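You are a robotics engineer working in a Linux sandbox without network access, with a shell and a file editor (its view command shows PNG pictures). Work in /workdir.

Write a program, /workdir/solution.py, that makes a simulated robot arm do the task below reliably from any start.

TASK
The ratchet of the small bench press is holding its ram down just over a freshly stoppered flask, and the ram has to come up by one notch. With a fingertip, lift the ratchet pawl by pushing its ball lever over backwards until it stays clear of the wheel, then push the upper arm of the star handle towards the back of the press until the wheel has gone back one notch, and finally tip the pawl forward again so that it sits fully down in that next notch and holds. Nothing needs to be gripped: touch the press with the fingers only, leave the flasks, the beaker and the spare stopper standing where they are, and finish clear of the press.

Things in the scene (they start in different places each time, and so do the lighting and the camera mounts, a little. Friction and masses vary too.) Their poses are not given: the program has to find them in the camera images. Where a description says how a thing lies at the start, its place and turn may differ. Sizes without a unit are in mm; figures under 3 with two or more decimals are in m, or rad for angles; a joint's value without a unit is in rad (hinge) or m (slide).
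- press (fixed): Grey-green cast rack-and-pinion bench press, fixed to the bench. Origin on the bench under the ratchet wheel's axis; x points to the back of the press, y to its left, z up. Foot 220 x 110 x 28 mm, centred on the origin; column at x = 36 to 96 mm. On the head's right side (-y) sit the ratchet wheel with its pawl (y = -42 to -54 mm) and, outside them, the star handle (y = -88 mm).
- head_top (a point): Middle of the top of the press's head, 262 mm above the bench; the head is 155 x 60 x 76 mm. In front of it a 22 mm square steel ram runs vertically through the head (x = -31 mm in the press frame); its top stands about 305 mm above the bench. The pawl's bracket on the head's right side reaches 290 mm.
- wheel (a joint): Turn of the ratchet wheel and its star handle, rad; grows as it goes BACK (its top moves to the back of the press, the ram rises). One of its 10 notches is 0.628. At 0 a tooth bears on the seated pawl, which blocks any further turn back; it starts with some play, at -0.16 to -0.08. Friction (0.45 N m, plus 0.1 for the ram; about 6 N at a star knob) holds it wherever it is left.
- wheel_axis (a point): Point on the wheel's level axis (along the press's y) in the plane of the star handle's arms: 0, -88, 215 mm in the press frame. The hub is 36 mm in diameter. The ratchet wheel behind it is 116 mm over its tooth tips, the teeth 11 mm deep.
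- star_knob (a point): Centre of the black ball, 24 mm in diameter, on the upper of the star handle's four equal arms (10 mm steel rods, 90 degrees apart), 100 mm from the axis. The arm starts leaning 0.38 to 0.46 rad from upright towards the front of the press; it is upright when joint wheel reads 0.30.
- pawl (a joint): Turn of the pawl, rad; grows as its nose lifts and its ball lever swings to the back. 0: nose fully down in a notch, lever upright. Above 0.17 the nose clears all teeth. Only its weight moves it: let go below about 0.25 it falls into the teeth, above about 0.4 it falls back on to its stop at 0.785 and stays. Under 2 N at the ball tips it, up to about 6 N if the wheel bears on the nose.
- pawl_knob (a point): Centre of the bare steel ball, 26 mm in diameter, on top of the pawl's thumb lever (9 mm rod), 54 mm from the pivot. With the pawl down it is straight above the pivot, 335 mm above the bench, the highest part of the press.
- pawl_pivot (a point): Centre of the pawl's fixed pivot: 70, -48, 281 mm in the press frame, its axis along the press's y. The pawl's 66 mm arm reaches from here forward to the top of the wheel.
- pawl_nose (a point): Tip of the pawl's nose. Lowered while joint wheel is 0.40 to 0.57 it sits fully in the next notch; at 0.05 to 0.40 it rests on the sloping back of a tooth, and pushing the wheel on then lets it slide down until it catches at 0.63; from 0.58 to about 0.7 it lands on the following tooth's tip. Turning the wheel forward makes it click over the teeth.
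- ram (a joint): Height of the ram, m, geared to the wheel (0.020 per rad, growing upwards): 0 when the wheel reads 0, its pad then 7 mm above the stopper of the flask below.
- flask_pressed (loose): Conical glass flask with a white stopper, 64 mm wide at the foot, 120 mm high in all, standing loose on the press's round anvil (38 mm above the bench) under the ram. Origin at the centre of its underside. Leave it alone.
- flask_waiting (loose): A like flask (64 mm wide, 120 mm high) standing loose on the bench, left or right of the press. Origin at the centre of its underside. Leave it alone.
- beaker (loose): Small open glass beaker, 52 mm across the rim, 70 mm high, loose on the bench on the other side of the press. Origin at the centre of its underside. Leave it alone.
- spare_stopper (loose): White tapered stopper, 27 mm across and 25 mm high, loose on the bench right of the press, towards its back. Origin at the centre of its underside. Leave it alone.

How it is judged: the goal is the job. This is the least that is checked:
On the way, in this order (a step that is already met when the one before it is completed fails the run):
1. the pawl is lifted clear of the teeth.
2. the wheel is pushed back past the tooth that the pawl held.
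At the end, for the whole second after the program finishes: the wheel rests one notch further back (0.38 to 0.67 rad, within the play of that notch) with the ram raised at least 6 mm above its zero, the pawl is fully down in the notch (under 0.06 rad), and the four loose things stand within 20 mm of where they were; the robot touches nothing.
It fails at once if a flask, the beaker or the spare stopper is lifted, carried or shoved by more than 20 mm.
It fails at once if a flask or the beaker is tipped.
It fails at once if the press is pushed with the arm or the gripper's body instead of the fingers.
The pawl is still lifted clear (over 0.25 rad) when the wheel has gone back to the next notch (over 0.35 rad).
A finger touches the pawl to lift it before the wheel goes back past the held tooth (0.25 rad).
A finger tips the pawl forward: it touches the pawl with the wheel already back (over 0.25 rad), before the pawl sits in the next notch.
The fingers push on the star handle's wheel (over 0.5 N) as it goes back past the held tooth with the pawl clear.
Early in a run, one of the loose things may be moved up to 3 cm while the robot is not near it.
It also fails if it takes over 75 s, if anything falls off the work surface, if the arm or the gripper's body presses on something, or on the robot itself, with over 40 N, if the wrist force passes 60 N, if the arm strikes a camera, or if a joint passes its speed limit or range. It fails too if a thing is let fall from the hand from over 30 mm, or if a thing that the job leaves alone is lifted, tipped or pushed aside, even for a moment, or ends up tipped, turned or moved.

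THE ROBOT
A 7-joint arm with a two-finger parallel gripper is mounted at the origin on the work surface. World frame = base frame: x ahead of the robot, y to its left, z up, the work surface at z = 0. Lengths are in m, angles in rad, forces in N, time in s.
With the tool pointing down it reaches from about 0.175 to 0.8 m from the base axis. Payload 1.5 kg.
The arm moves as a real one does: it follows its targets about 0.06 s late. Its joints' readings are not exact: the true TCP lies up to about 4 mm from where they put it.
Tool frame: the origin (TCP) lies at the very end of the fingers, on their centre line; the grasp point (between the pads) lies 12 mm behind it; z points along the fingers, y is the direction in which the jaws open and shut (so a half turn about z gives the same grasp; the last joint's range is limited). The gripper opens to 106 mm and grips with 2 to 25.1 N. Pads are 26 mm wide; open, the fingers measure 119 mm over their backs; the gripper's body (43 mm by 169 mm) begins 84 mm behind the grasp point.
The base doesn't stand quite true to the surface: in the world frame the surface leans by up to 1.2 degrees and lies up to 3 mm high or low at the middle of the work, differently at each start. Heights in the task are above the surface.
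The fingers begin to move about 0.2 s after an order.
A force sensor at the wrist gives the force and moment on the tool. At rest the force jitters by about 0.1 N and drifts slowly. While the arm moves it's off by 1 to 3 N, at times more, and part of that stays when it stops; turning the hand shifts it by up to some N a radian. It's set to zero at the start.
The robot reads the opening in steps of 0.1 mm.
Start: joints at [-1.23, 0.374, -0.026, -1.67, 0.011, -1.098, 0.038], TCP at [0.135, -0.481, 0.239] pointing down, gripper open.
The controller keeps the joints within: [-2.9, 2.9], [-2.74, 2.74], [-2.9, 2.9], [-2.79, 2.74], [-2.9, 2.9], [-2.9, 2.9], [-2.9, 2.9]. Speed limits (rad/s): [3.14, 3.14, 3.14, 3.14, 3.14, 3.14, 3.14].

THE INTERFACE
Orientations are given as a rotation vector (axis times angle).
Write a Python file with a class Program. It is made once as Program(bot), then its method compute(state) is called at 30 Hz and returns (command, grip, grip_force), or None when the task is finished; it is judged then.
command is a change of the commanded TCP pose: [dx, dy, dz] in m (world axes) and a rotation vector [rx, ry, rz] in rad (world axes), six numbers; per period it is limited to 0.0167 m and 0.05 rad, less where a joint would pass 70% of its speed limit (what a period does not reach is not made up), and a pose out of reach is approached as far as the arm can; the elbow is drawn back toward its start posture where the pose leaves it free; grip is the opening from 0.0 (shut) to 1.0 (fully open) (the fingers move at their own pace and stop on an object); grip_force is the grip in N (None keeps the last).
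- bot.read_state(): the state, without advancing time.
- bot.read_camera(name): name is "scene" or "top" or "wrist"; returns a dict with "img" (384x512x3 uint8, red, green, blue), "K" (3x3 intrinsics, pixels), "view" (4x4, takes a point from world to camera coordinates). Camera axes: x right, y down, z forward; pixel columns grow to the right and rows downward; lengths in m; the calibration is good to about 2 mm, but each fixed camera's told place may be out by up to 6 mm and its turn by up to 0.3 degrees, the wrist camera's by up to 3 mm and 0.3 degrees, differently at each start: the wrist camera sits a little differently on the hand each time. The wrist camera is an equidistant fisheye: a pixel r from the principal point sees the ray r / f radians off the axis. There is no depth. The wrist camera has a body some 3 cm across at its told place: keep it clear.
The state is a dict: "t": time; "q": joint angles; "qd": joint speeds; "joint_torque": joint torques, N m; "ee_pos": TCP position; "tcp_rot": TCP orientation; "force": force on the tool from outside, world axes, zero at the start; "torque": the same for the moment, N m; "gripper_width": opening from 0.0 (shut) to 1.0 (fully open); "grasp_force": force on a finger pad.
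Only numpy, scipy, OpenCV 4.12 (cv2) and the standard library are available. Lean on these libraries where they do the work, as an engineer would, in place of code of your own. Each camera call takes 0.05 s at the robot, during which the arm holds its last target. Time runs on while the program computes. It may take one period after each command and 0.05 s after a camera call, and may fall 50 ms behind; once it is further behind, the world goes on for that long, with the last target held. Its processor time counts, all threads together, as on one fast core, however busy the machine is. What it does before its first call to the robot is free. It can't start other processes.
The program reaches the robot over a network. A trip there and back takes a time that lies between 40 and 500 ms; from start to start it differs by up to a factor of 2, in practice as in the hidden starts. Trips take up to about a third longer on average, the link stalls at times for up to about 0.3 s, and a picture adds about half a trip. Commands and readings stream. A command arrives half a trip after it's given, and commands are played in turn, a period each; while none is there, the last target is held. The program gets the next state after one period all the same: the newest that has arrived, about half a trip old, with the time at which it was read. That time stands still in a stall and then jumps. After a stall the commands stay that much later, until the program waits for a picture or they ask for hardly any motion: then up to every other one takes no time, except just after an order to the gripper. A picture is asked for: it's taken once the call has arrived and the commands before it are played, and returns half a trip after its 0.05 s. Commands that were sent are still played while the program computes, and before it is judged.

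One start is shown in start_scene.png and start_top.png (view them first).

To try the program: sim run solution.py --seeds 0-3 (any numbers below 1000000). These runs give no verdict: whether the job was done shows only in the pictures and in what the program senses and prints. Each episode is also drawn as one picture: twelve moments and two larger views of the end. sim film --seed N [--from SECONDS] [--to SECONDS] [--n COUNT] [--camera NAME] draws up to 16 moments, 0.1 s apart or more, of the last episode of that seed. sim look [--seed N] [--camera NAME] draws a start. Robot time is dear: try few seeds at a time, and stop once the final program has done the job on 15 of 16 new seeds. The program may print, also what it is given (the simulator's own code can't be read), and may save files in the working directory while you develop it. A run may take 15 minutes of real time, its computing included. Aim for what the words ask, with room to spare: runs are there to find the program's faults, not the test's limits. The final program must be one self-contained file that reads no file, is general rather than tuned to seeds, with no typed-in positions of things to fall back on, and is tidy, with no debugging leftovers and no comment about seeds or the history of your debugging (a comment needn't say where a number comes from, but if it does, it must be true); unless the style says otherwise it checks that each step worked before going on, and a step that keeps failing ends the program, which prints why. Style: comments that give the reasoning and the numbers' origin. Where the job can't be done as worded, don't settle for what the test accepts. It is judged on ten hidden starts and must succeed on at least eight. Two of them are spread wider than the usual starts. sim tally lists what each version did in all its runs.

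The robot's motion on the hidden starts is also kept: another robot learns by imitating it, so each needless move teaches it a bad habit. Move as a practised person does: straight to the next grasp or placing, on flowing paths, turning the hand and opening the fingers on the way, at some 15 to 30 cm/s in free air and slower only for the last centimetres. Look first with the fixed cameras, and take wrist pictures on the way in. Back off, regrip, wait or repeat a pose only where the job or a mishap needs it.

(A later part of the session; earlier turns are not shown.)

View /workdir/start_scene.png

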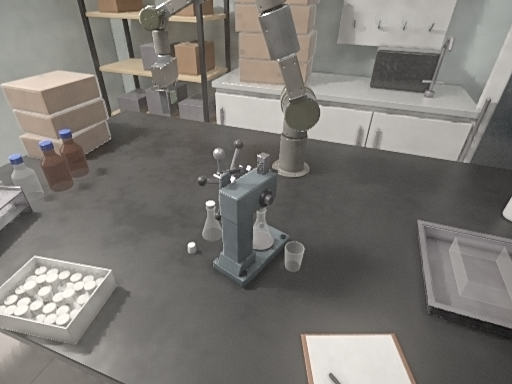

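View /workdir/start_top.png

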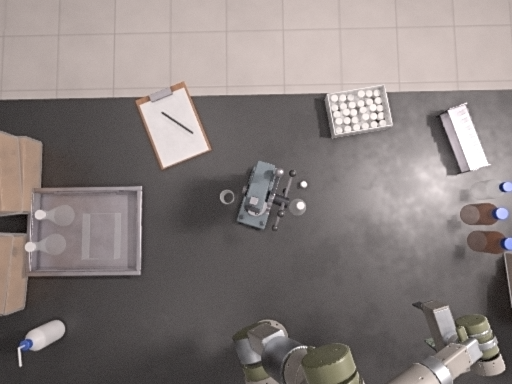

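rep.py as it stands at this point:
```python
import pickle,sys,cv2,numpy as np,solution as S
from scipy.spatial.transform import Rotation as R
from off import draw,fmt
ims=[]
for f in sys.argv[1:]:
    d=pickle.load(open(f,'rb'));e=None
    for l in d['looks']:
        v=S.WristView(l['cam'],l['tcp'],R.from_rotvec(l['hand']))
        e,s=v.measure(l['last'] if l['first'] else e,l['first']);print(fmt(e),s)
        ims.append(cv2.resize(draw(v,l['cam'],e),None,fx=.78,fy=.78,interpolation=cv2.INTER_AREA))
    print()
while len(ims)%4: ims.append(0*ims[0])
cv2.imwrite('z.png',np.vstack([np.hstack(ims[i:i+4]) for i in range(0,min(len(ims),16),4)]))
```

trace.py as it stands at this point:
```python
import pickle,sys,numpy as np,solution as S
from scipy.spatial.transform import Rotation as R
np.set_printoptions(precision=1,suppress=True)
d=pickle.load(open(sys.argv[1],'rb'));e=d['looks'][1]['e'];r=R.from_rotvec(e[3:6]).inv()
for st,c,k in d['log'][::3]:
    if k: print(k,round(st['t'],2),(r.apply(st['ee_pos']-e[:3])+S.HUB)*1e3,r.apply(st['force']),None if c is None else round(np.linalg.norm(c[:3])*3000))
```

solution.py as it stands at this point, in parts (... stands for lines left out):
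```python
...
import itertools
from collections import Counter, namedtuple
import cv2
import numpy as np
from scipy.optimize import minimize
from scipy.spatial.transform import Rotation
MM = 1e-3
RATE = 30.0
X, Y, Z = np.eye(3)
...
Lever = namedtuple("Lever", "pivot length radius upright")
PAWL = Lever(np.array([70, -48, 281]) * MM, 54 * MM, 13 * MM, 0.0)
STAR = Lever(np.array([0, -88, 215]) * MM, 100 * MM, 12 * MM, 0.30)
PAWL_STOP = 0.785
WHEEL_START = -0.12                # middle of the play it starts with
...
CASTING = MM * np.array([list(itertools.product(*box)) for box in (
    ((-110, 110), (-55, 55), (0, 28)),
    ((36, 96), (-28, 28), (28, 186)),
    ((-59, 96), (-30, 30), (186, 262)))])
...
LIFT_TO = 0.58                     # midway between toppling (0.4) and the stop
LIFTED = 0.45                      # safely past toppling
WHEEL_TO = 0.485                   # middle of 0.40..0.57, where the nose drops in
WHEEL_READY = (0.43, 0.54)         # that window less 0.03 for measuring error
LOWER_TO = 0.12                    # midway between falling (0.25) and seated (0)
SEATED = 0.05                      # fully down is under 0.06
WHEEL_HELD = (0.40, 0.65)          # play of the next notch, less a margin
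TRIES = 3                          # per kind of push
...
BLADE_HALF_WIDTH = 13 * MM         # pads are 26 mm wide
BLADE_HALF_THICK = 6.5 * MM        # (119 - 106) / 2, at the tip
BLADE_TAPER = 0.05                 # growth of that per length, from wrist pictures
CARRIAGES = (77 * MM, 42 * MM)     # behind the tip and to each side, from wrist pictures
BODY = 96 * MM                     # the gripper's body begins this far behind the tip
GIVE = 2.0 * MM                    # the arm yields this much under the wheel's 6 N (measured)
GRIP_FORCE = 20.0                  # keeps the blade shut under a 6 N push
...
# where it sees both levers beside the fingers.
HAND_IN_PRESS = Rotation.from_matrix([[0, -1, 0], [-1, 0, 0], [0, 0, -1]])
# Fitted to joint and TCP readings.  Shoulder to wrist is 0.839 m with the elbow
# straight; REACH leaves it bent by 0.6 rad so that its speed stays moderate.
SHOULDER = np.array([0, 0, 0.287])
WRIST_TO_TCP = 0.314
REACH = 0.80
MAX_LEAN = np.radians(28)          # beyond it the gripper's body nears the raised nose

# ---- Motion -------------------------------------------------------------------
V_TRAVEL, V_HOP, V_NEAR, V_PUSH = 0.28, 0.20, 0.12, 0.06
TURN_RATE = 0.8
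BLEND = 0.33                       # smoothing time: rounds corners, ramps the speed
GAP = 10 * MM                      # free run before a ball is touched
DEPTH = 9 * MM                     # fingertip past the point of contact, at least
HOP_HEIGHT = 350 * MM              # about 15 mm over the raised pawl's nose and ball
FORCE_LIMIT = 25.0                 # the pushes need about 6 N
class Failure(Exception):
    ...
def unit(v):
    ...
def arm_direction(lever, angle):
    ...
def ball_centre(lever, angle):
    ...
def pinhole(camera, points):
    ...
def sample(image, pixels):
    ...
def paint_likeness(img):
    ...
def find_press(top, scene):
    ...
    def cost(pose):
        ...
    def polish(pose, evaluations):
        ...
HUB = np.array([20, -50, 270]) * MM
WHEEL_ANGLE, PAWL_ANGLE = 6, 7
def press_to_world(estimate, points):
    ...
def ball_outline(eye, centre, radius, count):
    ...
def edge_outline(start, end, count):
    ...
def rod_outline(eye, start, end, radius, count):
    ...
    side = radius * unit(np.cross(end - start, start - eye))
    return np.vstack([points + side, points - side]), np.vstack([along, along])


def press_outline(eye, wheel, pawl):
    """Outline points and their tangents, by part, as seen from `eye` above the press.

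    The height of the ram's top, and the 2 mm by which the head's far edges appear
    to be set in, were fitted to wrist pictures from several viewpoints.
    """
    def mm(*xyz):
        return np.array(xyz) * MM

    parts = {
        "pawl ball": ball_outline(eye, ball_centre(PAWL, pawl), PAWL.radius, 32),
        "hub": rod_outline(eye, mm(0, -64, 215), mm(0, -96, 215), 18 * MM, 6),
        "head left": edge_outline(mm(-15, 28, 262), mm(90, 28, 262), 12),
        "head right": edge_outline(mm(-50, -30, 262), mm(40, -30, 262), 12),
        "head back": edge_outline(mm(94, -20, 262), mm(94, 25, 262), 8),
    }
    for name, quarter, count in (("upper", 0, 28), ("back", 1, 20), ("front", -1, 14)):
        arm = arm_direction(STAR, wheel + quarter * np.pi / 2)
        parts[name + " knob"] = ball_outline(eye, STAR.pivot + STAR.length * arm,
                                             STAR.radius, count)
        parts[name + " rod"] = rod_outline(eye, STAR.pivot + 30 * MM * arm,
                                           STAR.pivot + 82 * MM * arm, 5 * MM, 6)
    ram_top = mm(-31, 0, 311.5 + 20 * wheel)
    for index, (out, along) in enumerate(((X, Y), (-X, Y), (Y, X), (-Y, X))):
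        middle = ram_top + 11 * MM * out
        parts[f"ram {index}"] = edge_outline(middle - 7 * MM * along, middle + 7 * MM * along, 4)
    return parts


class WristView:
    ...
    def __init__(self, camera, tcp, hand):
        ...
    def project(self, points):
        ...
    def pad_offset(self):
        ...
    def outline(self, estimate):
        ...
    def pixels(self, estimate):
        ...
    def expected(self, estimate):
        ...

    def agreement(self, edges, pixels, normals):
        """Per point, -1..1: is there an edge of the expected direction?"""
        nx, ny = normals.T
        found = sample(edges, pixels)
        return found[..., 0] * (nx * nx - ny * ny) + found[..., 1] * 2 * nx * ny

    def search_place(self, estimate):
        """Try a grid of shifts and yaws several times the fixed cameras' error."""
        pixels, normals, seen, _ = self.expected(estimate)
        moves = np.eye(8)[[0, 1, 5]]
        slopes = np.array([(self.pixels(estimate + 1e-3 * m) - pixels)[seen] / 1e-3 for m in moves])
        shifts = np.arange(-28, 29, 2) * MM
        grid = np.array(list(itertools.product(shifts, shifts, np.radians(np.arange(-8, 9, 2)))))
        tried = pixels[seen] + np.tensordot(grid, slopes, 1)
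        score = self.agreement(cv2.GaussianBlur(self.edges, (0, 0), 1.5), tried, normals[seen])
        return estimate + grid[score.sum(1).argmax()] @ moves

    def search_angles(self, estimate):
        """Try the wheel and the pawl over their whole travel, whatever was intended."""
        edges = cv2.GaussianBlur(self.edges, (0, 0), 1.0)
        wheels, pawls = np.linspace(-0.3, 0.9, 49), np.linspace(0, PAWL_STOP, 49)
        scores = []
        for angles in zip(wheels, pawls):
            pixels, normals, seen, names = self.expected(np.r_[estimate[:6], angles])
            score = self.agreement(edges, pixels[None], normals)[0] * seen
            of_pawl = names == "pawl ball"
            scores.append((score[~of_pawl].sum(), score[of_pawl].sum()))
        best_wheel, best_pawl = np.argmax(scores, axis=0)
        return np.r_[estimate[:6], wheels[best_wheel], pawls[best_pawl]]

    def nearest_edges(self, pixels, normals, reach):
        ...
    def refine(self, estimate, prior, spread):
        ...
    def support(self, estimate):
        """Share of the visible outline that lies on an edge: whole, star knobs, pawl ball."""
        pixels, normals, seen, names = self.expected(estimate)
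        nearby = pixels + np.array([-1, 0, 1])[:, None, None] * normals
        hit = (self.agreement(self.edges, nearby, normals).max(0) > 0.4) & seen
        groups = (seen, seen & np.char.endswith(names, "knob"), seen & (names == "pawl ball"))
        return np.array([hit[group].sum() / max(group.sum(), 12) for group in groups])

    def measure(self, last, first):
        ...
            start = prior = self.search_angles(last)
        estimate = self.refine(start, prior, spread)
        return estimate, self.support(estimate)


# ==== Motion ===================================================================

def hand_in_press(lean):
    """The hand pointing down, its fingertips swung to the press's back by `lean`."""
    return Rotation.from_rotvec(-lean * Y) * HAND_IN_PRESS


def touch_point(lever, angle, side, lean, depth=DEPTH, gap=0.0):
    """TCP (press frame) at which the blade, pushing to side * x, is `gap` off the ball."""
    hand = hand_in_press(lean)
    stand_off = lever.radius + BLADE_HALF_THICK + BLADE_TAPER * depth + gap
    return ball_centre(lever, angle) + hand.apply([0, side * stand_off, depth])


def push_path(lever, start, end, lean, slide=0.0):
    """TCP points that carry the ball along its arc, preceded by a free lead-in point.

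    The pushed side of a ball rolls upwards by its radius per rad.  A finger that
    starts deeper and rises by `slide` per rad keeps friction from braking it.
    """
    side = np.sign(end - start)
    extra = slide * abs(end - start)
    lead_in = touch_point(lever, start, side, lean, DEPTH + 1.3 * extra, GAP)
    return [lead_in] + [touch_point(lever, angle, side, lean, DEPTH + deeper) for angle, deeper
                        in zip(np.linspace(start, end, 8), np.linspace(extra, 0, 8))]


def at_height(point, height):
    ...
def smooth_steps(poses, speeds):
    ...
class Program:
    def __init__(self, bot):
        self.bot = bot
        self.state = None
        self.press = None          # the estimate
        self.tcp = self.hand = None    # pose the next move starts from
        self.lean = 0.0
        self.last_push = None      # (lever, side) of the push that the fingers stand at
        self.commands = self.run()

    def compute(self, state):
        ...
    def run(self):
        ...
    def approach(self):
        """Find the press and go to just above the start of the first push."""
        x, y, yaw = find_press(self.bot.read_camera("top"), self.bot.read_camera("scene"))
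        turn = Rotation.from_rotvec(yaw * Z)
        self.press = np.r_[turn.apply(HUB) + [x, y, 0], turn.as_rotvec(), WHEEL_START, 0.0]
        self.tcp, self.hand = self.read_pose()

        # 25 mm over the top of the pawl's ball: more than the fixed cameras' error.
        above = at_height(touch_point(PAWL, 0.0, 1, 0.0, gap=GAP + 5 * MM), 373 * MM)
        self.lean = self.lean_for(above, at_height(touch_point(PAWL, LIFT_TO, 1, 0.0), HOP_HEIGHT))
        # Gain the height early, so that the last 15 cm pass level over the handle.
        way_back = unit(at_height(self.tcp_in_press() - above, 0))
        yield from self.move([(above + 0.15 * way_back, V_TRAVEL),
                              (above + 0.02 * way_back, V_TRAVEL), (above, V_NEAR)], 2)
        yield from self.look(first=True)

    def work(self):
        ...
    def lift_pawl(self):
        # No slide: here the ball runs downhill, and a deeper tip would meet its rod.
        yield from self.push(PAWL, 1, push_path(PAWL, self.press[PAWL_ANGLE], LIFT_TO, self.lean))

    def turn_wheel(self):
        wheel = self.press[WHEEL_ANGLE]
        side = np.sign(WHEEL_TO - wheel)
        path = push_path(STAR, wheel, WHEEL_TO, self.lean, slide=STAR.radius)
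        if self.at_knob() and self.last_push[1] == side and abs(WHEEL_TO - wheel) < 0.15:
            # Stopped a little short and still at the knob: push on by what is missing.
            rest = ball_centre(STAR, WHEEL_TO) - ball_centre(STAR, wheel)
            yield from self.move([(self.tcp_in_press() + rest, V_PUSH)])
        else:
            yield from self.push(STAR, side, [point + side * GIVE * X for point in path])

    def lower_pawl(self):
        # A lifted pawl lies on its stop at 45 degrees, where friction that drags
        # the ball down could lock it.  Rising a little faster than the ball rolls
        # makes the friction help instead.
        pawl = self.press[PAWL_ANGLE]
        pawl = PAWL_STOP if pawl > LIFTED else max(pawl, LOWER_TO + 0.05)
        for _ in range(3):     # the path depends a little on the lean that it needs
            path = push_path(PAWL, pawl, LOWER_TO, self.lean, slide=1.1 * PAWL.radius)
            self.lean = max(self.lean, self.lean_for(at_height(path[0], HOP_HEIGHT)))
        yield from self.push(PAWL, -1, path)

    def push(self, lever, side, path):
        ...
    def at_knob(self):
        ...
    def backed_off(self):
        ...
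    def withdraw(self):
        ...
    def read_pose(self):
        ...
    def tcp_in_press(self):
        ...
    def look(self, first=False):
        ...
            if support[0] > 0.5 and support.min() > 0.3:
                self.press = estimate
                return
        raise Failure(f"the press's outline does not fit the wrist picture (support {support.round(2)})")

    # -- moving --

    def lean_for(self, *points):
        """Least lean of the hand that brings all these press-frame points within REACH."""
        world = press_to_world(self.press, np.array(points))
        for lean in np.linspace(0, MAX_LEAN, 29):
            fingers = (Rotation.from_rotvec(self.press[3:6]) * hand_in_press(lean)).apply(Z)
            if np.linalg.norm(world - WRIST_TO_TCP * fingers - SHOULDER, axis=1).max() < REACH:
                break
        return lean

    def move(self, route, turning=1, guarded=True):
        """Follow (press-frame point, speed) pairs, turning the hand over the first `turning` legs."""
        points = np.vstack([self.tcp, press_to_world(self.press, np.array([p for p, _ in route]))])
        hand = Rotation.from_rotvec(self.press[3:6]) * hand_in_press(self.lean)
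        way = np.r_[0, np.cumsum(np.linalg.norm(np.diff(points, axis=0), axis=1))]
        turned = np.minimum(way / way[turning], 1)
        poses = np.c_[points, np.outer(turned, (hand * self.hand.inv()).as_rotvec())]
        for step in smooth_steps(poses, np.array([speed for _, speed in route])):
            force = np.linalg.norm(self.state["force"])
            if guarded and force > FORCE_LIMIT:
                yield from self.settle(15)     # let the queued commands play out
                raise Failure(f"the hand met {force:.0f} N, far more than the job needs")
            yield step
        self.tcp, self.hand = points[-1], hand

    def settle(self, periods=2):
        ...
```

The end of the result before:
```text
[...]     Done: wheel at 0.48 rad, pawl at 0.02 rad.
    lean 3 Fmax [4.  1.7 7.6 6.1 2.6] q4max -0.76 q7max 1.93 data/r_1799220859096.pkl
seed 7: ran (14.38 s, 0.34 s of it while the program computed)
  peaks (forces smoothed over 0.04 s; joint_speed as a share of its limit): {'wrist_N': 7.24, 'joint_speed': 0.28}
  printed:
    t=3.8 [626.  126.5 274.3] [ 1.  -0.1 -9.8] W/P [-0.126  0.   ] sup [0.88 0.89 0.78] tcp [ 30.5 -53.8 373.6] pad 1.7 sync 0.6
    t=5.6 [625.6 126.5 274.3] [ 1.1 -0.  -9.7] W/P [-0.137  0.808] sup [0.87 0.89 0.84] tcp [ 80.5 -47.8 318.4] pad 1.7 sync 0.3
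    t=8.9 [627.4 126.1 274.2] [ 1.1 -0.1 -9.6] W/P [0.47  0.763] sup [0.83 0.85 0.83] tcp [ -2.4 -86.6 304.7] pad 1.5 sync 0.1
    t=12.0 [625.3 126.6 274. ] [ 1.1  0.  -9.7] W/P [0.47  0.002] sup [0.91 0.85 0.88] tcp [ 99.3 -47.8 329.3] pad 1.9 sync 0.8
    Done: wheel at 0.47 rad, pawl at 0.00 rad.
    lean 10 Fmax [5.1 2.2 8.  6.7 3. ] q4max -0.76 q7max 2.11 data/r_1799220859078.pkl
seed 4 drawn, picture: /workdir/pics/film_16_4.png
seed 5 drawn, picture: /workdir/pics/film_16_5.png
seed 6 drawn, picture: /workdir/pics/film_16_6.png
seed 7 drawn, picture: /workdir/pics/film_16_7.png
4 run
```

```bash
cd /workdir; python3 rep.py data/r_1799220859118.pkl data/r_1799220859113.pkl data/r_1799220859096.pkl data/r_1799220859078.pkl >/dev/null; python3 trace.py data/r_1799220859118.pkl | sed -n '28,200p'; sim film --seed 4 --from 9.5 --to 13 --n 12
```

View /workdir/z.png

```text
2 6.91 [-66.8 -86.1 350.5] [-0.5  1.6  1. ] 12
2 7.01 [-69.6 -87.  339.8] [0.9 1.4 0.6] 12
2 7.1 [-69.3 -87.4 327.3] [-0.4 -0.1 -0.6] 12
2 7.21 [-69.2 -87.6 312.8] [ 0.4 -0.2  0.1] 9
2 7.31 [-69.1 -87.6 300.4] [1.4 1.6 0.9] 5
2 7.41 [-68.  -87.7 291.2] [-0.2  0.7 -1.1] 6
2 7.51 [-64.4 -87.4 288.3] [-0.4  0.2 -0.2] 6
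2 7.61 [-59.  -87.5 290.4] [-3.5  1.2 -0.8] 6
2 7.71 [-57.3 -87.5 291.3] [-6.3  0.6 -0.1] 6
2 7.81 [-50.  -87.4 294.8] [-4.5  0.6 -1.4] 6
2 7.91 [-44.9 -87.3 296.9] [-6.5  1.5 -0.2] 6
2 8.01 [-39.  -87.3 299. ] [-6.5  1.   0.3] 6
2 8.11 [-33.2 -87.3 300.7] [-6.4 -0.   0. ] 6
2 8.21 [-27.2 -87.3 302. ] [-5.1  0.3  0.8] 6
2 8.31 [-21.2 -87.2 303. ] [-5.7  1.2  1.7] 6
2 8.41 [-15.1 -87.2 303.7] [-7.3 -0.6  1.5] 5
2 8.51 [ -9.  -87.2 303.9] [-7.5 -0.3  1.3] 2
2 8.61 [ -3.7 -87.2 303.9] [-5.3 -0.1  2.1] 0
2 8.71 [ -1.5 -87.2 303.8] [-5.2  0.6  2.3] 0
3 9.03 [ -1.5 -87.3 303.8] [-5.1  0.4  1.8] 2
3 9.13 [ -1.5 -87.3 303.8] [-5.2  0.4  1.7] 9
3 9.23 [ -1.5 -87.3 304. ] [-2.1  0.7 -3. ] 17
3 9.32 [ -1.7 -88.5 312. ] [0.3 0.9 0.5] 16
3 9.43 [ -5.4 -88.7 330. ] [-1.   1.6 -0.3] 16
3 9.53 [ -0.4 -86.7 349.3] [-0.6 -0.   2. ] 20
3 9.63 [ 13.4 -82.5 356.2] [-0.2  1.3  1.7] 20
3 9.73 [ 31.9 -77.2 354.1] [-0.1 -0.   0.8] 20
3 9.83 [ 51.3 -72.4 353.1] [ 0.6  0.3 -0.4] 20
3 9.93 [ 70.7 -67.  353.1] [ 1.4 -0.9 -0. ] 20
3 10.03 [ 89.9 -61.9 352.8] [-1.  -1.5 -0.7] 19
3 10.13 [109.2 -56.7 352.7] [-0.5  0.7  0.3] 13
3 10.23 [127.7 -51.7 351.4] [-0.7  3.   0.4] 11
3 10.33 [139.3 -49.1 344.9] [ 0.1  0.  -0.5] 12
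3 10.43 [142.1 -47.5 335.3] [-0.8  0.9  0.1] 11
3 10.53 [142.1 -47.9 324.1] [-0.2 -0.2 -0.9] 7
3 10.63 [141.6 -48.8 312.1] [-0.5 -0.8 -0.9] 5
3 10.72 [138.9 -48.8 305.3] [-0.1 -0.4 -1.6] 6
3 10.83 [133.3 -48.4 306. ] [ 0.5  0.4 -1. ] 6
3 10.93 [128.7 -47.8 310.6] [ 0.5  1.  -0.3] 6
3 11.03 [124.9 -47.8 314.7] [0.9 1.1 1. ] 6
3 11.12 [121.  -47.7 318.3] [0.8 0.8 1.6] 6
3 11.23 [115.8 -47.6 322.3] [0.9 1.  1.9] 6
3 11.33 [110.6 -47.6 325.6] [1.  0.7 1.5] 5
3 11.43 [103.6 -48.3 327.4] [-0.9  0.4 -0.5] 3
3 11.53 [ 98.5 -48.2 328. ] [-0.7  1.1 -1. ] 0
3 11.63 [ 96.7 -47.8 330.5] [-0.1  0.3 -0.4] 0
4 11.96 [ 96.8 -48.2 330.1] [0.  0.5 0.1] 2
4 12.06 [ 96.8 -48.1 330.5] [-0.2  0.5 -0.1] 8
4 12.16 [ 96.7 -48.1 332. ] [-0.8  0.5 -0.3] 12
4 12.26 [ 99.6 -47.6 340.4] [-0.6  2.3 -0.5] 15
4 12.36 [101.6 -49.1 351.1] [1.1 0.9 0.6] 20
4 12.46 [ 97.1 -55.3 362.4] [-0.   0.4 -1.3] 18
4 12.56 [ 88.4 -64.1 381.1] [-0.3  0.2 -0.5] 9
4 12.66 [ 80.2 -73.1 396.4] [-0.3  0.8  0.9] 1
4 12.76 [ 76.  -77.4 402.2] [-1.   0.2  0.8] 0
picture: /workdir/pics/part_0_4.png
```

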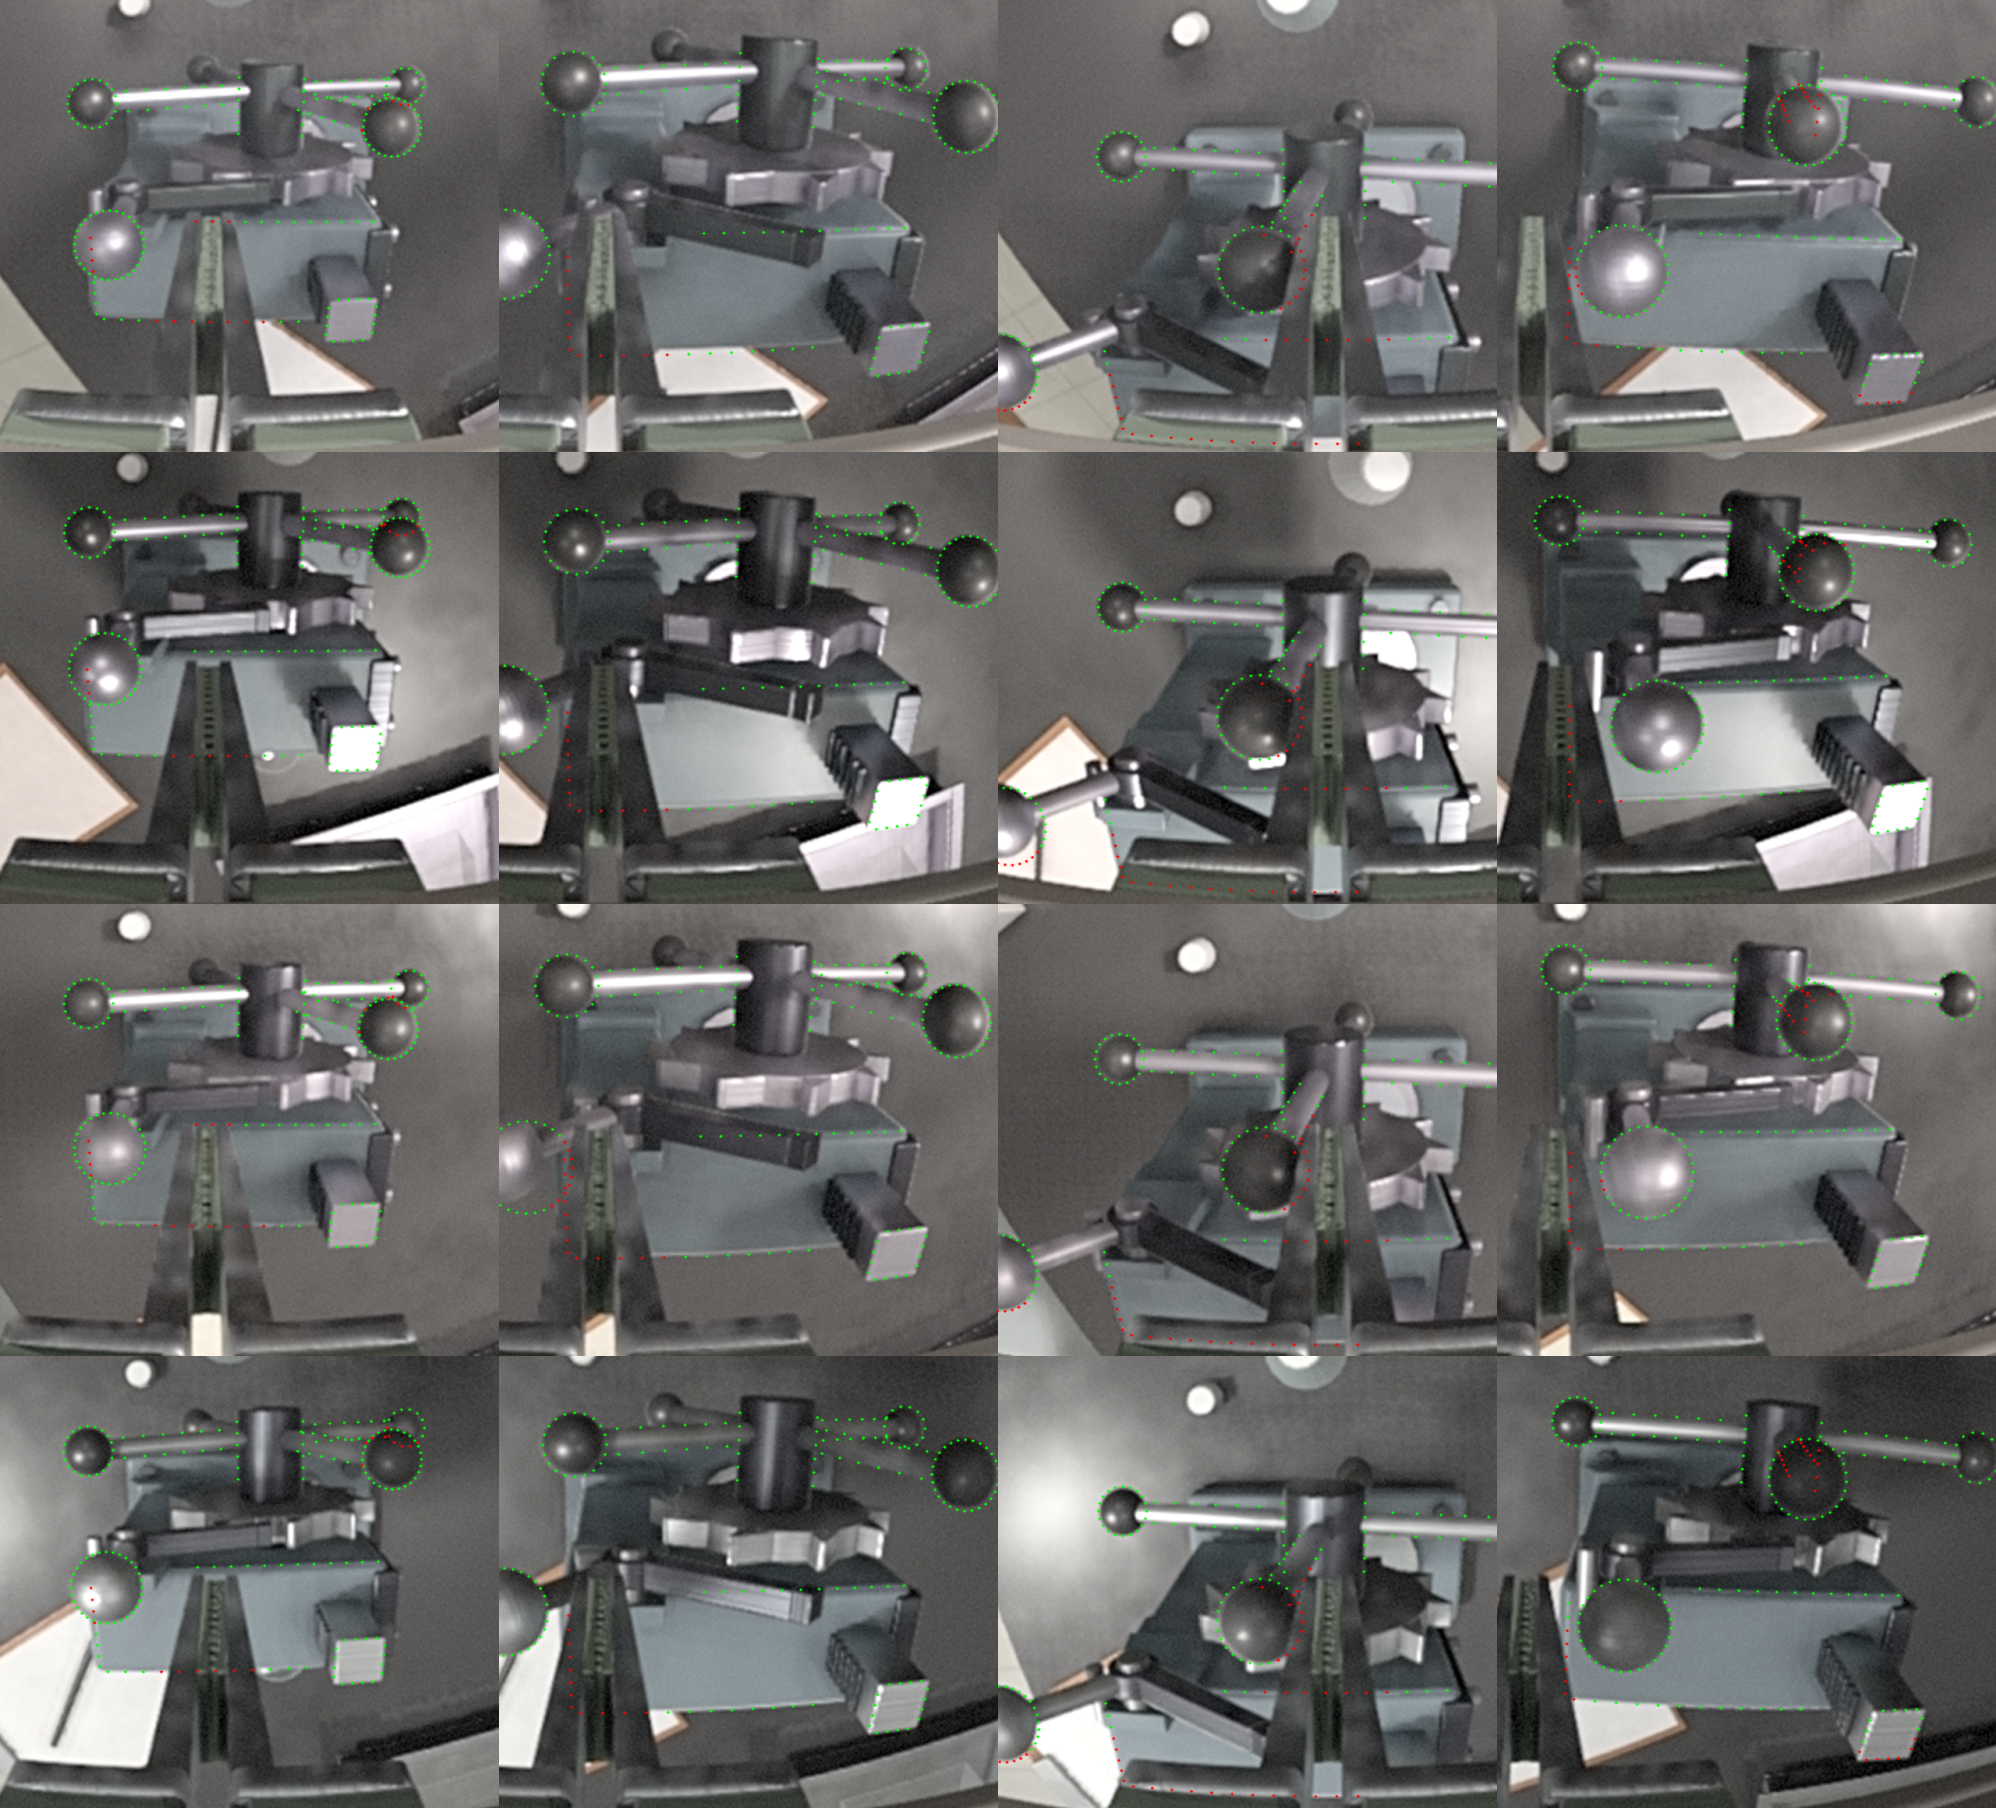

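```bash
cd /workdir; cat > cal2.py <<'E'
import pickle,glob,numpy as np,solution as S,cv2,itertools
from scipy.spatial.transform import Rotation as R
L=[]
for f in sorted(glob.glob('data/r_*')):
    for l in pickle.load(open(f,'rb'))['looks']:
        e=l['e'].copy();e[7]=.785 if e[7]>.4 else 0
        L.append((S.WristView(l['cam'],l['tcp'],R.from_rotvec(l['hand'])),e))
def score(a,b):
    t=[]
    for v,e in L:
        r=R.from_rotvec(e[7]*S.Y);P,T=S.edge_outline(r.apply(a*1e-3)+S.PAWL.pivot,r.apply(b*1e-3)+S.PAWL.pivot,8)
        px=v.project(S.press_to_world(e,P));n=S.unit(px[-1]-px[0])[::-1]*[1,-1]
        t.append(v.agreement(v.edges,px[None],np.tile(n,(8,1))).mean())
    return np.mean(t)
for y in (-6,-5,5,6):
    r=sorted(((round(score(np.array([-18,y,z0]),np.array([-55,y,z1])),2),z0,z1) for z0 in range(-14,10,2) for z1 in range(z0-12,z0+3,2)),reverse=True)
    print(y,[(float(a),b,c) for a,b,c in r[:8]])
ims=[]
for v,e in L[8:12]+L[12:16]:
    im=cv2.resize(v.img[...,::-1]*1.3,None,fx=4,fy=4,interpolation=cv2.INTER_CUBIC).clip(0,255).astype(np.uint8)
    r=R.from_rotvec(e[7]*S.Y)
    px=v.project(S.press_to_world(e,r.apply(np.array([[x,y,z] for x in(0,-20,-40,-60) for y in (-6,6) for z in (0,)])*1e-3)+S.PAWL.pivot))
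    for p in px: cv2.circle(im,tuple(((p+.5)*4).astype(int)),2,(0,255,0),-1)
    c=(px.mean(0)*4).astype(int);ims.append(im[c[1]-200:c[1]+200,c[0]-450:c[0]+350])
cv2.imwrite('z.png',np.vstack([np.hstack(ims[i:i+2]) for i in range(0,8,2)]))
E
python3 cal2.py
```

View /workdir/z.png

```text
-6 [(0.77, 4, -6), (0.73, 2, -4), (0.73, 2, -6), (0.7, 4, -4), (0.68, 4, -8), (0.67, 6, -6), (0.63, 2, -2), (0.62, 0, -4)]
-5 [(0.79, 2, -8), (0.77, 0, -6), (0.76, 2, -6), (0.74, 0, -8), (0.71, 4, -8), (0.68, 2, -10), (0.67, 0, -4), (0.67, -2, -6)]
5 [(0.88, 0, -8), (0.83, 0, -6), (0.82, 2, -8), (0.78, 2, -10), (0.77, 0, -10), (0.77, -2, -6), (0.75, -2, -8), (0.73, 2, -6)]
6 [(0.83, 0, -10), (0.81, -2, -8), (0.81, -2, -10), (0.78, 0, -8), (0.75, 0, -12), (0.74, -4, -8), (0.71, 2, -10), (0.71, -4, -10)]
```

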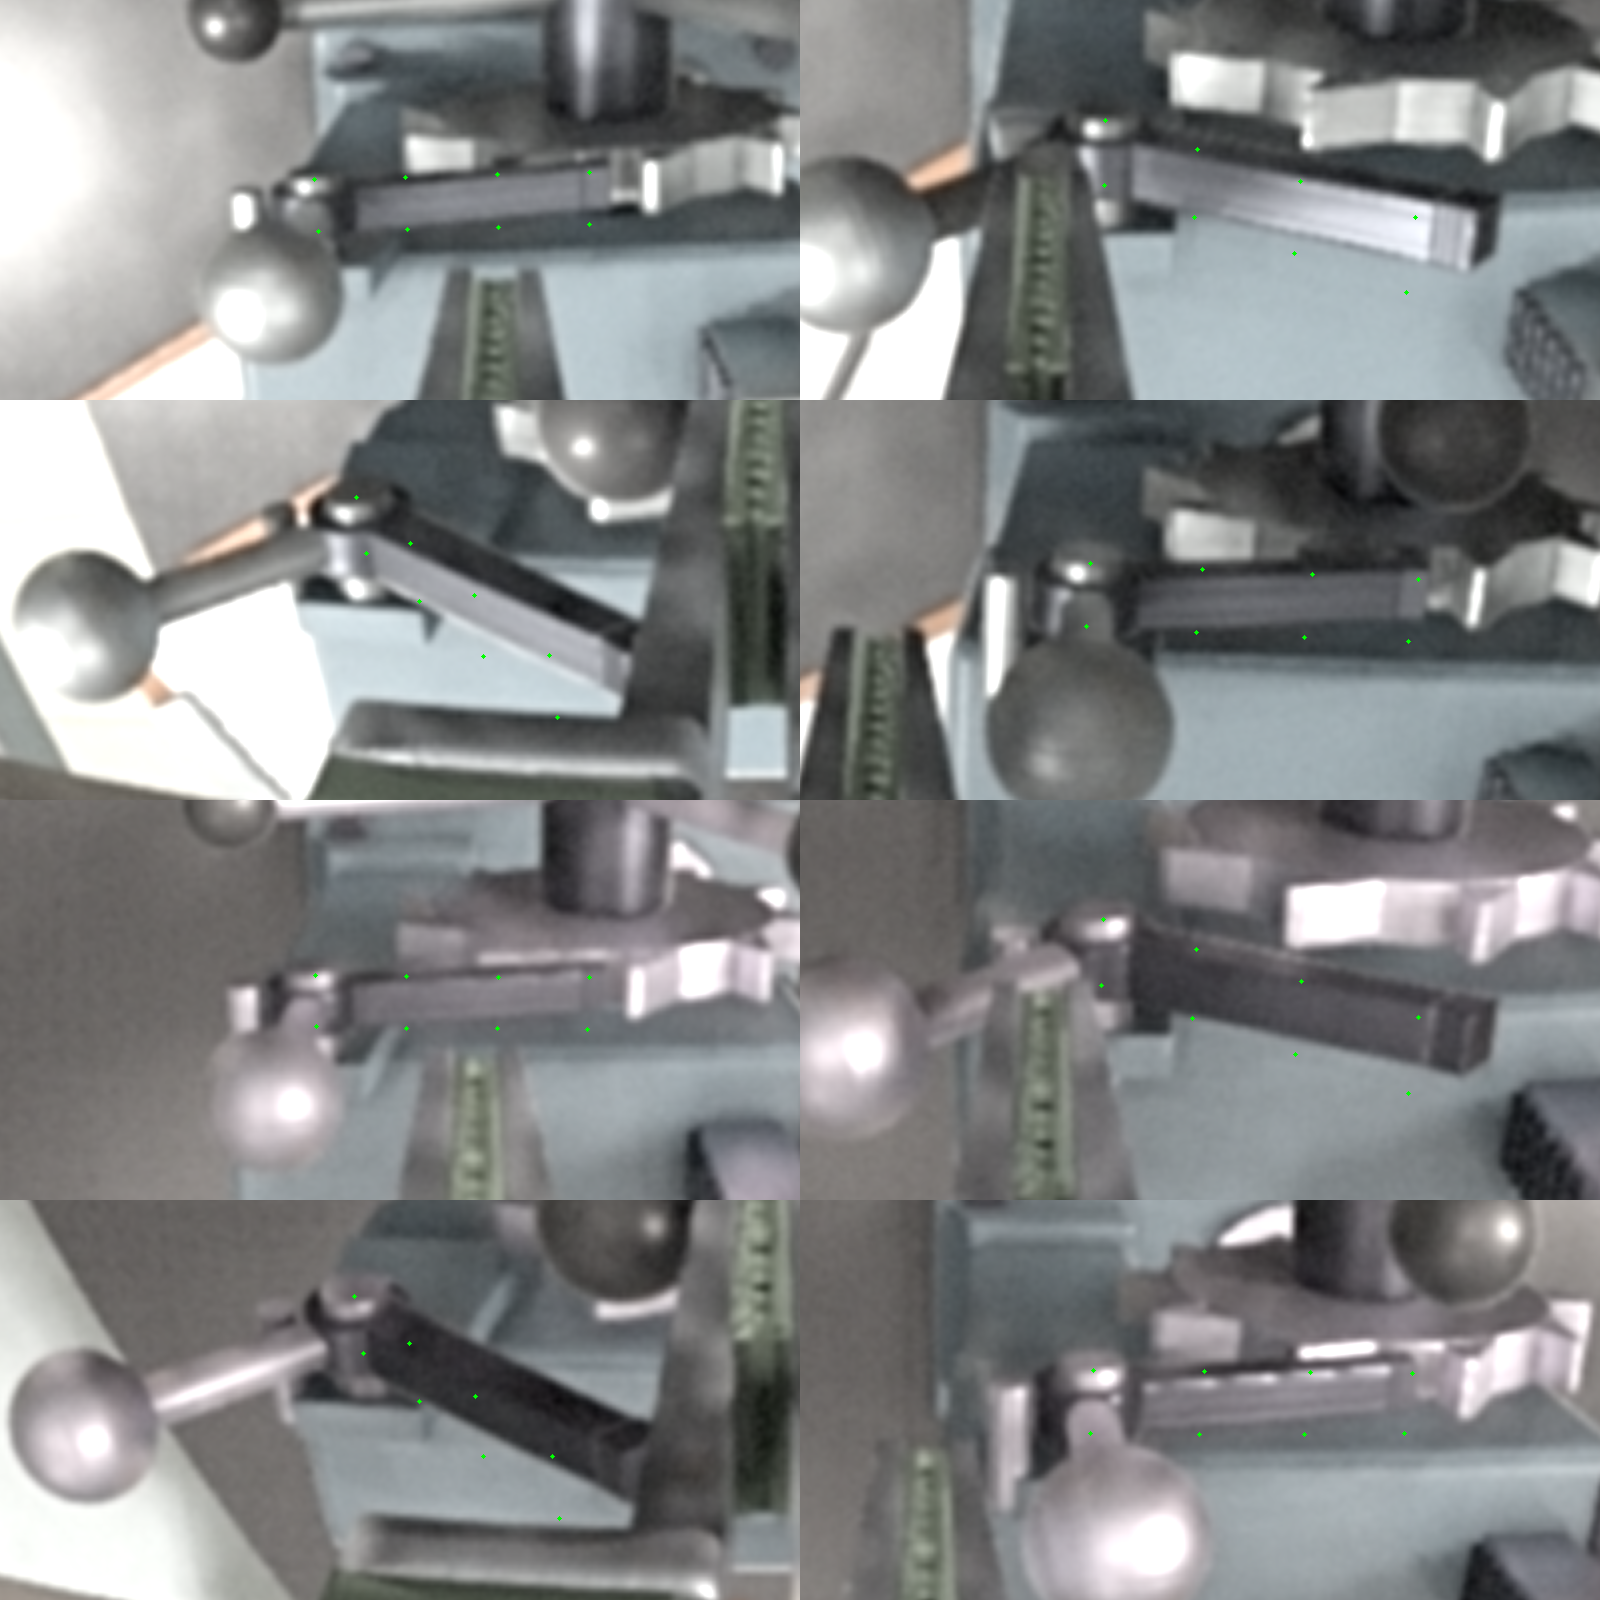

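```bash
cd /workdir; cat > ed.py <<'E'
s=open('solution.py').read()
def rep(a,b,n=1):
    global s
    assert s.count(a)==n,(a,s.count(a))
    s=s.replace(a,b)
rep('''    The height of the ram's top, and the 2 mm by which the head's far edges appear
    to be set in, were fitted to wrist pictures from several viewpoints.
''','''    The height of the ram's top, the top edges of the pawl's arm and the 2 mm by
    which the head's far edges appear to be set in were fitted to wrist pictures
    from several viewpoints.
''')
rep('''    for name, quarter, count in''','''    # The steel ball can match the bench's grey, so its rod and arm count too.
    up, forward = arm_direction(PAWL, pawl), arm_direction(PAWL, pawl - np.pi / 2)
    parts["pawl rod"] = rod_outline(eye, PAWL.pivot + 14 * MM * up, PAWL.pivot + 36 * MM * up,
                                    4.5 * MM, 6)
    for y in (-5, 5):
        parts[f"pawl arm {y}"] = edge_outline(PAWL.pivot + MM * (18 * forward + y * Y + up),
                                              PAWL.pivot + MM * (55 * forward + y * Y - 7.5 * up), 10)
    for name, quarter, count in''')
rep('of_pawl = names == "pawl ball"','of_pawl = np.char.startswith(names, "pawl")')
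rep('''        groups = (seen, seen & np.char.endswith(names, "knob"), seen & (names == "pawl ball"))''','''        groups = (seen, seen & np.char.endswith(names, "knob"),
                  seen & np.char.startswith(names, "pawl"))''')
rep('whole, star knobs, pawl ball.','whole, star knobs, pawl.')
# hand posture
rep('''def hand_in_press(lean):
    """The hand pointing down, its fingertips swung to the press's back by `lean`."""
    return Rotation.from_rotvec(-lean * Y) * HAND_IN_PRESS
''','''def hand_in_press(lean, twist):
    """The hand pointing down, turned by `twist`, its tips swung to the back by `lean`."""
    return Rotation.from_rotvec(-lean * Y) * Rotation.from_rotvec(twist * Z) * HAND_IN_PRESS
''')
rep('side, lean, depth=DEPTH','side, hand, depth=DEPTH')
rep('''    hand = hand_in_press(lean)
    stand_off''','''    stand_off''')
rep('def push_path(lever, start, end, lean,','def push_path(lever, start, end, hand,')
rep('side, lean, DEPTH','side, hand, DEPTH',2)
rep('''        self.lean = 0.0
''','''        self.lean = self.twist = 0.0
''')
rep('''        # 25 mm over the top of the pawl's ball: more than the fixed cameras' error.
        above = at_height(touch_point(PAWL, 0.0, 1, 0.0, gap=GAP + 5 * MM), 373 * MM)
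        self.lean = self.lean_for(above, at_height(touch_point(PAWL, LIFT_TO, 1, 0.0), HOP_HEIGHT))
''','''        # Holding the hand square takes the last joint to about 1.7 rad plus the angle
        # by which the press is turned clockwise from the line of the arm.  Beyond
        # LAST_JOINT the hand stays a little askew, which pushing on a ball forgives.
        self.twist = max(1.7 + np.arctan2(y, x) - yaw - LAST_JOINT, 0.0)

        # 25 mm over the top of the pawl's ball: more than the fixed cameras' error.
        above = at_height(touch_point(PAWL, 0.0, 1, self.posture(), gap=GAP + 5 * MM), 373 * MM)
        lift_end = touch_point(PAWL, LIFT_TO, 1, self.posture())
        self.lean = self.lean_for(above, at_height(lift_end, HOP_HEIGHT))
''')
rep('''        yield from self.push(PAWL, 1, push_path(PAWL, self.press[PAWL_ANGLE], LIFT_TO, self.lean))''','''        path = push_path(PAWL, self.press[PAWL_ANGLE], LIFT_TO, self.posture())
        yield from self.push(PAWL, 1, path)''')
rep('_TO, self.lean, slide','_TO, self.posture(), slide',2)
rep('* hand_in_press(lean)).apply(Z)','* hand_in_press(lean, self.twist)).apply(Z)')
rep('* hand_in_press(self.lean)','* self.posture()')
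rep('''    def lean_for(''','''    def posture(self):
        return hand_in_press(self.lean, self.twist)

    def lean_for(''')
rep('''MAX_LEAN = np.radians(28) ''','''LAST_JOINT = 2.7                   # its range is 2.9
MAX_LEAN = np.radians(28) ''')
open('solution.py','w').write(s)
E
python3 ed.py
cat > stress.py <<'E'
import pickle,glob,numpy as np,solution as S,time
from scipy.spatial.transform import Rotation as R
np.set_printoptions(precision=3,suppress=True,linewidth=170)
rng=np.random.default_rng(0)
for f in sorted(glob.glob('data/r_*')):
    d=pickle.load(open(f,'rb'));e=None;out=[]
    for l in d['looks']:
        v=S.WristView(l['cam'],l['tcp'],R.from_rotvec(l['hand']))
        t=time.time();e,s=v.measure(l['last'] if l['first'] else e,l['first']);t=time.time()-t
        out.append(f'{e[6:]}{s.round(2)}')
        if l['first']:
            err=[]
            for i in range(12):
                e0=l['last'].copy();e0[:3]=e[:3]+rng.uniform(-1,1,3)*[.022,.022,.012];e0[5]=e[5]+rng.uniform(-.12,.12)
                e2,s2=v.measure(e0,True);err.append(np.abs(e2-e)[:3].max()*1e3)
                if err[-1]>2: print('  bad',(e0-e)[:3],(e2-e)[:3],s2)
            e0=e.copy();e0[:2]+=.06;wrong=v.measure(e0,True)[1]
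    print(*out,round(max(err),1),wrong,round(t,2))
E
OMP_NUM_THREADS=1 python3 stress.py
```

```text
[-0.131  0.002][0.9  0.98 0.87] [-0.125  0.79 ][0.85 0.9  0.88] [0.462 0.789][0.82 0.92 0.78] [0.466 0.021][0.84 0.79 0.89] 0.4 [0.303 0.306 0.15 ] 0.07
[-0.103  0.001][0.82 0.83 0.72] [-0.099  0.777][0.85 0.9  0.88] [0.457 0.779][0.87 0.77 0.92] [0.454 0.005][0.83 0.79 0.91] 0.5 [0.205 0.196 0.   ] 0.07
  bad [-0.015  0.021  0.009] [ 0.001 -0.003  0.006] [0.68  0.632 0.611]
  bad [-0.007 -0.003  0.011] [ 0.001 -0.002  0.006] [0.655 0.569 0.574]
[-0.128  0.001][0.89 0.89 0.83] [-0.143  0.802][0.88 0.87 0.91] [0.467 0.773][0.86 0.85 0.9 ] [0.469 0.001][0.93 0.87 0.93] 6.3 [0.3   0.274 0.316] 0.07
[-0.086  0.001][0.84 0.86 0.69] [-0.087  0.799][0.81 0.87 0.69] [0.458 0.774][0.83 0.77 0.83] [0.461 0.005][0.89 0.89 0.81] 1.3 [0.326 0.419 0.08 ] 0.07
[-0.159  0.002][0.88 0.93 0.77] [-0.164  0.789][0.88 0.87 0.91] [0.48  0.777][0.83 0.81 0.85] [0.481 0.013][0.91 0.82 0.98] 0.7 [0.412 0.452 0.   ] 0.07
[-0.121  0.001][0.89 0.83 0.87] [-0.126  0.789][0.84 0.85 0.79] [0.475 0.783][0.86 0.87 0.82] [0.469 0.013][0.91 0.82 0.92] 1.8 [0.27  0.245 0.   ] 0.07
```

```bash
cd /workdir; cat > ed.py <<'E'
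s=open('solution.py').read()
a=s.index('    def search_place');b=s.index('    def search_angles')
s=s[:a]+'''    def search_place(self, estimate):
        """Try a grid of shifts and yaws of twice the fixed cameras' error, then a finer one.

        The finer one also tries the distance from the camera, for the bench's height.
        """
        edges = cv2.GaussianBlur(self.edges, (0, 0), 1.5)
        away = np.r_[unit(estimate[:3] - self.eye), np.zeros(5)]
        moves = np.vstack([MM * np.eye(8)[:2], MM * away, np.radians(np.eye(8)[5])])
        for steps in ((range(-28, 29, 2), range(-28, 29, 2), [0], range(-8, 9, 2)),
                      (range(-4, 5), range(-4, 5), range(-15, 16, 3), range(-2, 3))):
            pixels, normals, seen, _ = self.expected(estimate)
            slopes = np.array([(self.pixels(estimate + move) - pixels)[seen] for move in moves])
            grid = np.array(list(itertools.product(*steps)))
            score = self.agreement(edges, pixels[seen] + np.tensordot(grid, slopes, 1), normals[seen])
            estimate = estimate + grid[score.sum(1).argmax()] @ moves
        return estimate

'''+s[b:]
open('solution.py','w').write(s)
E
python3 ed.py; OMP_NUM_THREADS=1 python3 stress.py
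cat solution.py tail.txt > dev1.py; cat >> dev1.py <<'E'
REACH=0.735;LAST_JOINT=2.05
E
cat solution.py tail.txt > dev2.py; cat >> dev2.py <<'E'
_tw=_P.turn_wheel;_lp=_P.lift_pawl;N=Counter()
def tw(s):
    global WHEEL_TO
    N['w']+=1;WHEEL_TO={1:0.40,2:0.60}.get(N['w'],0.485)
    if N['w']==2: WHEEL_TO=min(0.60,s.press[6]+.149)+0.0
    if N['w']==1: WHEEL_TO=0.43
    yield from _tw(s)
def lp(s):
    global LIFT_TO
    N['l']+=1;LIFT_TO=0.15 if N['l']==1 else .58
    yield from _lp(s)
_P.turn_wheel=tw;_P.lift_pawl=lp
E
sim run dev1.py --seeds 4; sim run dev2.py --seeds 2
```

```text
[-0.132  0.002][0.89 0.96 0.87] [-0.126  0.79 ][0.86 0.9  0.88] [0.46  0.789][0.82 0.92 0.78] [0.465 0.02 ][0.84 0.81 0.89] 0.4 [0.298 0.29  0.15 ] 0.08
[-0.104  0.001][0.83 0.86 0.72] [-0.1    0.777][0.86 0.9  0.88] [0.455 0.778][0.87 0.77 0.92] [0.453 0.003][0.83 0.79 0.91] 0.3 [0.215 0.161 0.103] 0.08
[-0.128  0.001][0.89 0.88 0.83] [-0.143  0.798][0.89 0.89 0.91] [0.464 0.773][0.85 0.83 0.9 ] [ 0.468 -0.003][0.93 0.87 0.93] 0.5 [0.341 0.274 0.359] 0.08
[-0.087  0.001][0.82 0.87 0.63] [-0.087  0.796][0.81 0.87 0.69] [0.457 0.776][0.84 0.77 0.85] [0.461 0.006][0.9  0.87 0.85] 0.4 [0.324 0.419 0.08 ] 0.08
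[-0.159  0.002][0.88 0.93 0.77] [-0.165  0.789][0.88 0.87 0.91] [0.479 0.776][0.84 0.83 0.85] [0.48  0.013][0.9  0.81 0.98] 0.2 [0.381 0.468 0.   ] 0.08
[-0.121  0.001][0.89 0.85 0.85] [-0.128  0.789][0.83 0.84 0.79] [0.476 0.784][0.87 0.87 0.84] [0.469 0.014][0.9  0.81 0.92] 0.1 [0.293 0.24  0.   ] 0.08
seed 4: ran (14.25 s, 0.38 s of it while the program computed)
  peaks (forces smoothed over 0.04 s; joint_speed as a share of its limit): {'wrist_N': 7.02, 'joint_speed': 0.28}
  printed:
    t=3.5 [646.7  17.5 269.6] [  0.    0.2 -30.3] W/P [-0.124  0.001] sup [0.89 0.9  0.85] tcp [ 32.8 -72.6 376. ] pad 0.3 sync 0.5
    t=5.6 [646.3  17.3 269.7] [  0.1   0.2 -30.3] W/P [-0.131  0.779] sup [0.8  0.81 0.83] tcp [ 83.8 -52.7 313.5] pad 0.5 sync 0.5
    t=9.0 [645.6  17.3 270.5] [  0.1   0.3 -30.3] W/P [0.485 0.785] sup [0.81 0.81 0.81] tcp [  2.  -91.4 298.6] pad 0.4 sync 0.1
    t=11.9 [646.1  17.1 269.9] [  0.1   0.3 -30.2] W/P [0.483 0.013] sup [0.88 0.85 0.85] tcp [ 96.4 -43.1 334.6] pad 0.1 sync 0.2
    Done: wheel at 0.48 rad, pawl at 0.01 rad.
    lean 25 Fmax [4.7 2.2 7.8 5.8 2.5] q4max -1.09 q7max 2.06 data/r_1799220988439.pkl
seed 4 drawn, picture: /workdir/pics/film_17_4.png
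1 run
seed 2: ran (17.5 s, 0.62 s of it while the program computed)
  peaks (forces smoothed over 0.04 s; joint_speed as a share of its limit): {'wrist_N': 8.32, 'joint_speed': 0.24}
  printed:
    t=3.3 [523.4  13.3 268.5] [0.7 0.3 6.8] W/P [-0.109  0.001] sup [0.87 0.88 0.81] tcp [ 37.7 -52.2 380.5] pad -0.3 sync 0.4
    t=4.7 [523.2  13.  268.8] [0.7 0.3 6.8] W/P [-0.116  0.167] sup [0.83 0.85 0.88] tcp [ 58.9 -47.4 325.2] pad 0.0 sync 0.3
    t=6.5 [523.3  13.3 268.9] [0.7 0.3 6.9] W/P [-0.116  0.786] sup [0.87 0.89 0.95] tcp [ 79.6 -48.3 317. ] pad 0.0 sync 0.2
    t=9.6 [525.2  12.9 269. ] [0.7 0.2 6.9] W/P [0.409 0.767] sup [0.88 0.87 0.9 ] tcp [ -8.  -87.3 305.3] pad -0.1 sync 0.1
    t=10.5 [525.2  13.  269.1] [0.7 0.3 6.9] W/P [0.57  0.763] sup [0.85 0.79 0.91] tcp [  7.6 -87.5 302.5] pad -0.3 sync 0.3
    t=12.4 [523.9  12.8 269.4] [0.6 0.3 7. ] W/P [0.497 0.777] sup [0.88 0.87 0.86] tcp [ 37.5 -87.8 304.5] pad 0.1 sync 0.1
    t=15.1 [523.2  13.3 268.9] [0.7 0.3 7. ] W/P [ 0.477 -0.006] sup [0.88 0.81 0.91] tcp [ 96.7 -48.  326.2] pad -0.1 sync 0.2
    Done: wheel at 0.48 rad, pawl at -0.01 rad.
    lean 0 Fmax [3.  2.3 2.6 8.  8.8 6.8 4.5 2.8] q4max -1.03 q7max 1.62 data/r_1799221000589.pkl
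seed 2 drawn, picture: /workdir/pics/film_18_2.png
1 run
```

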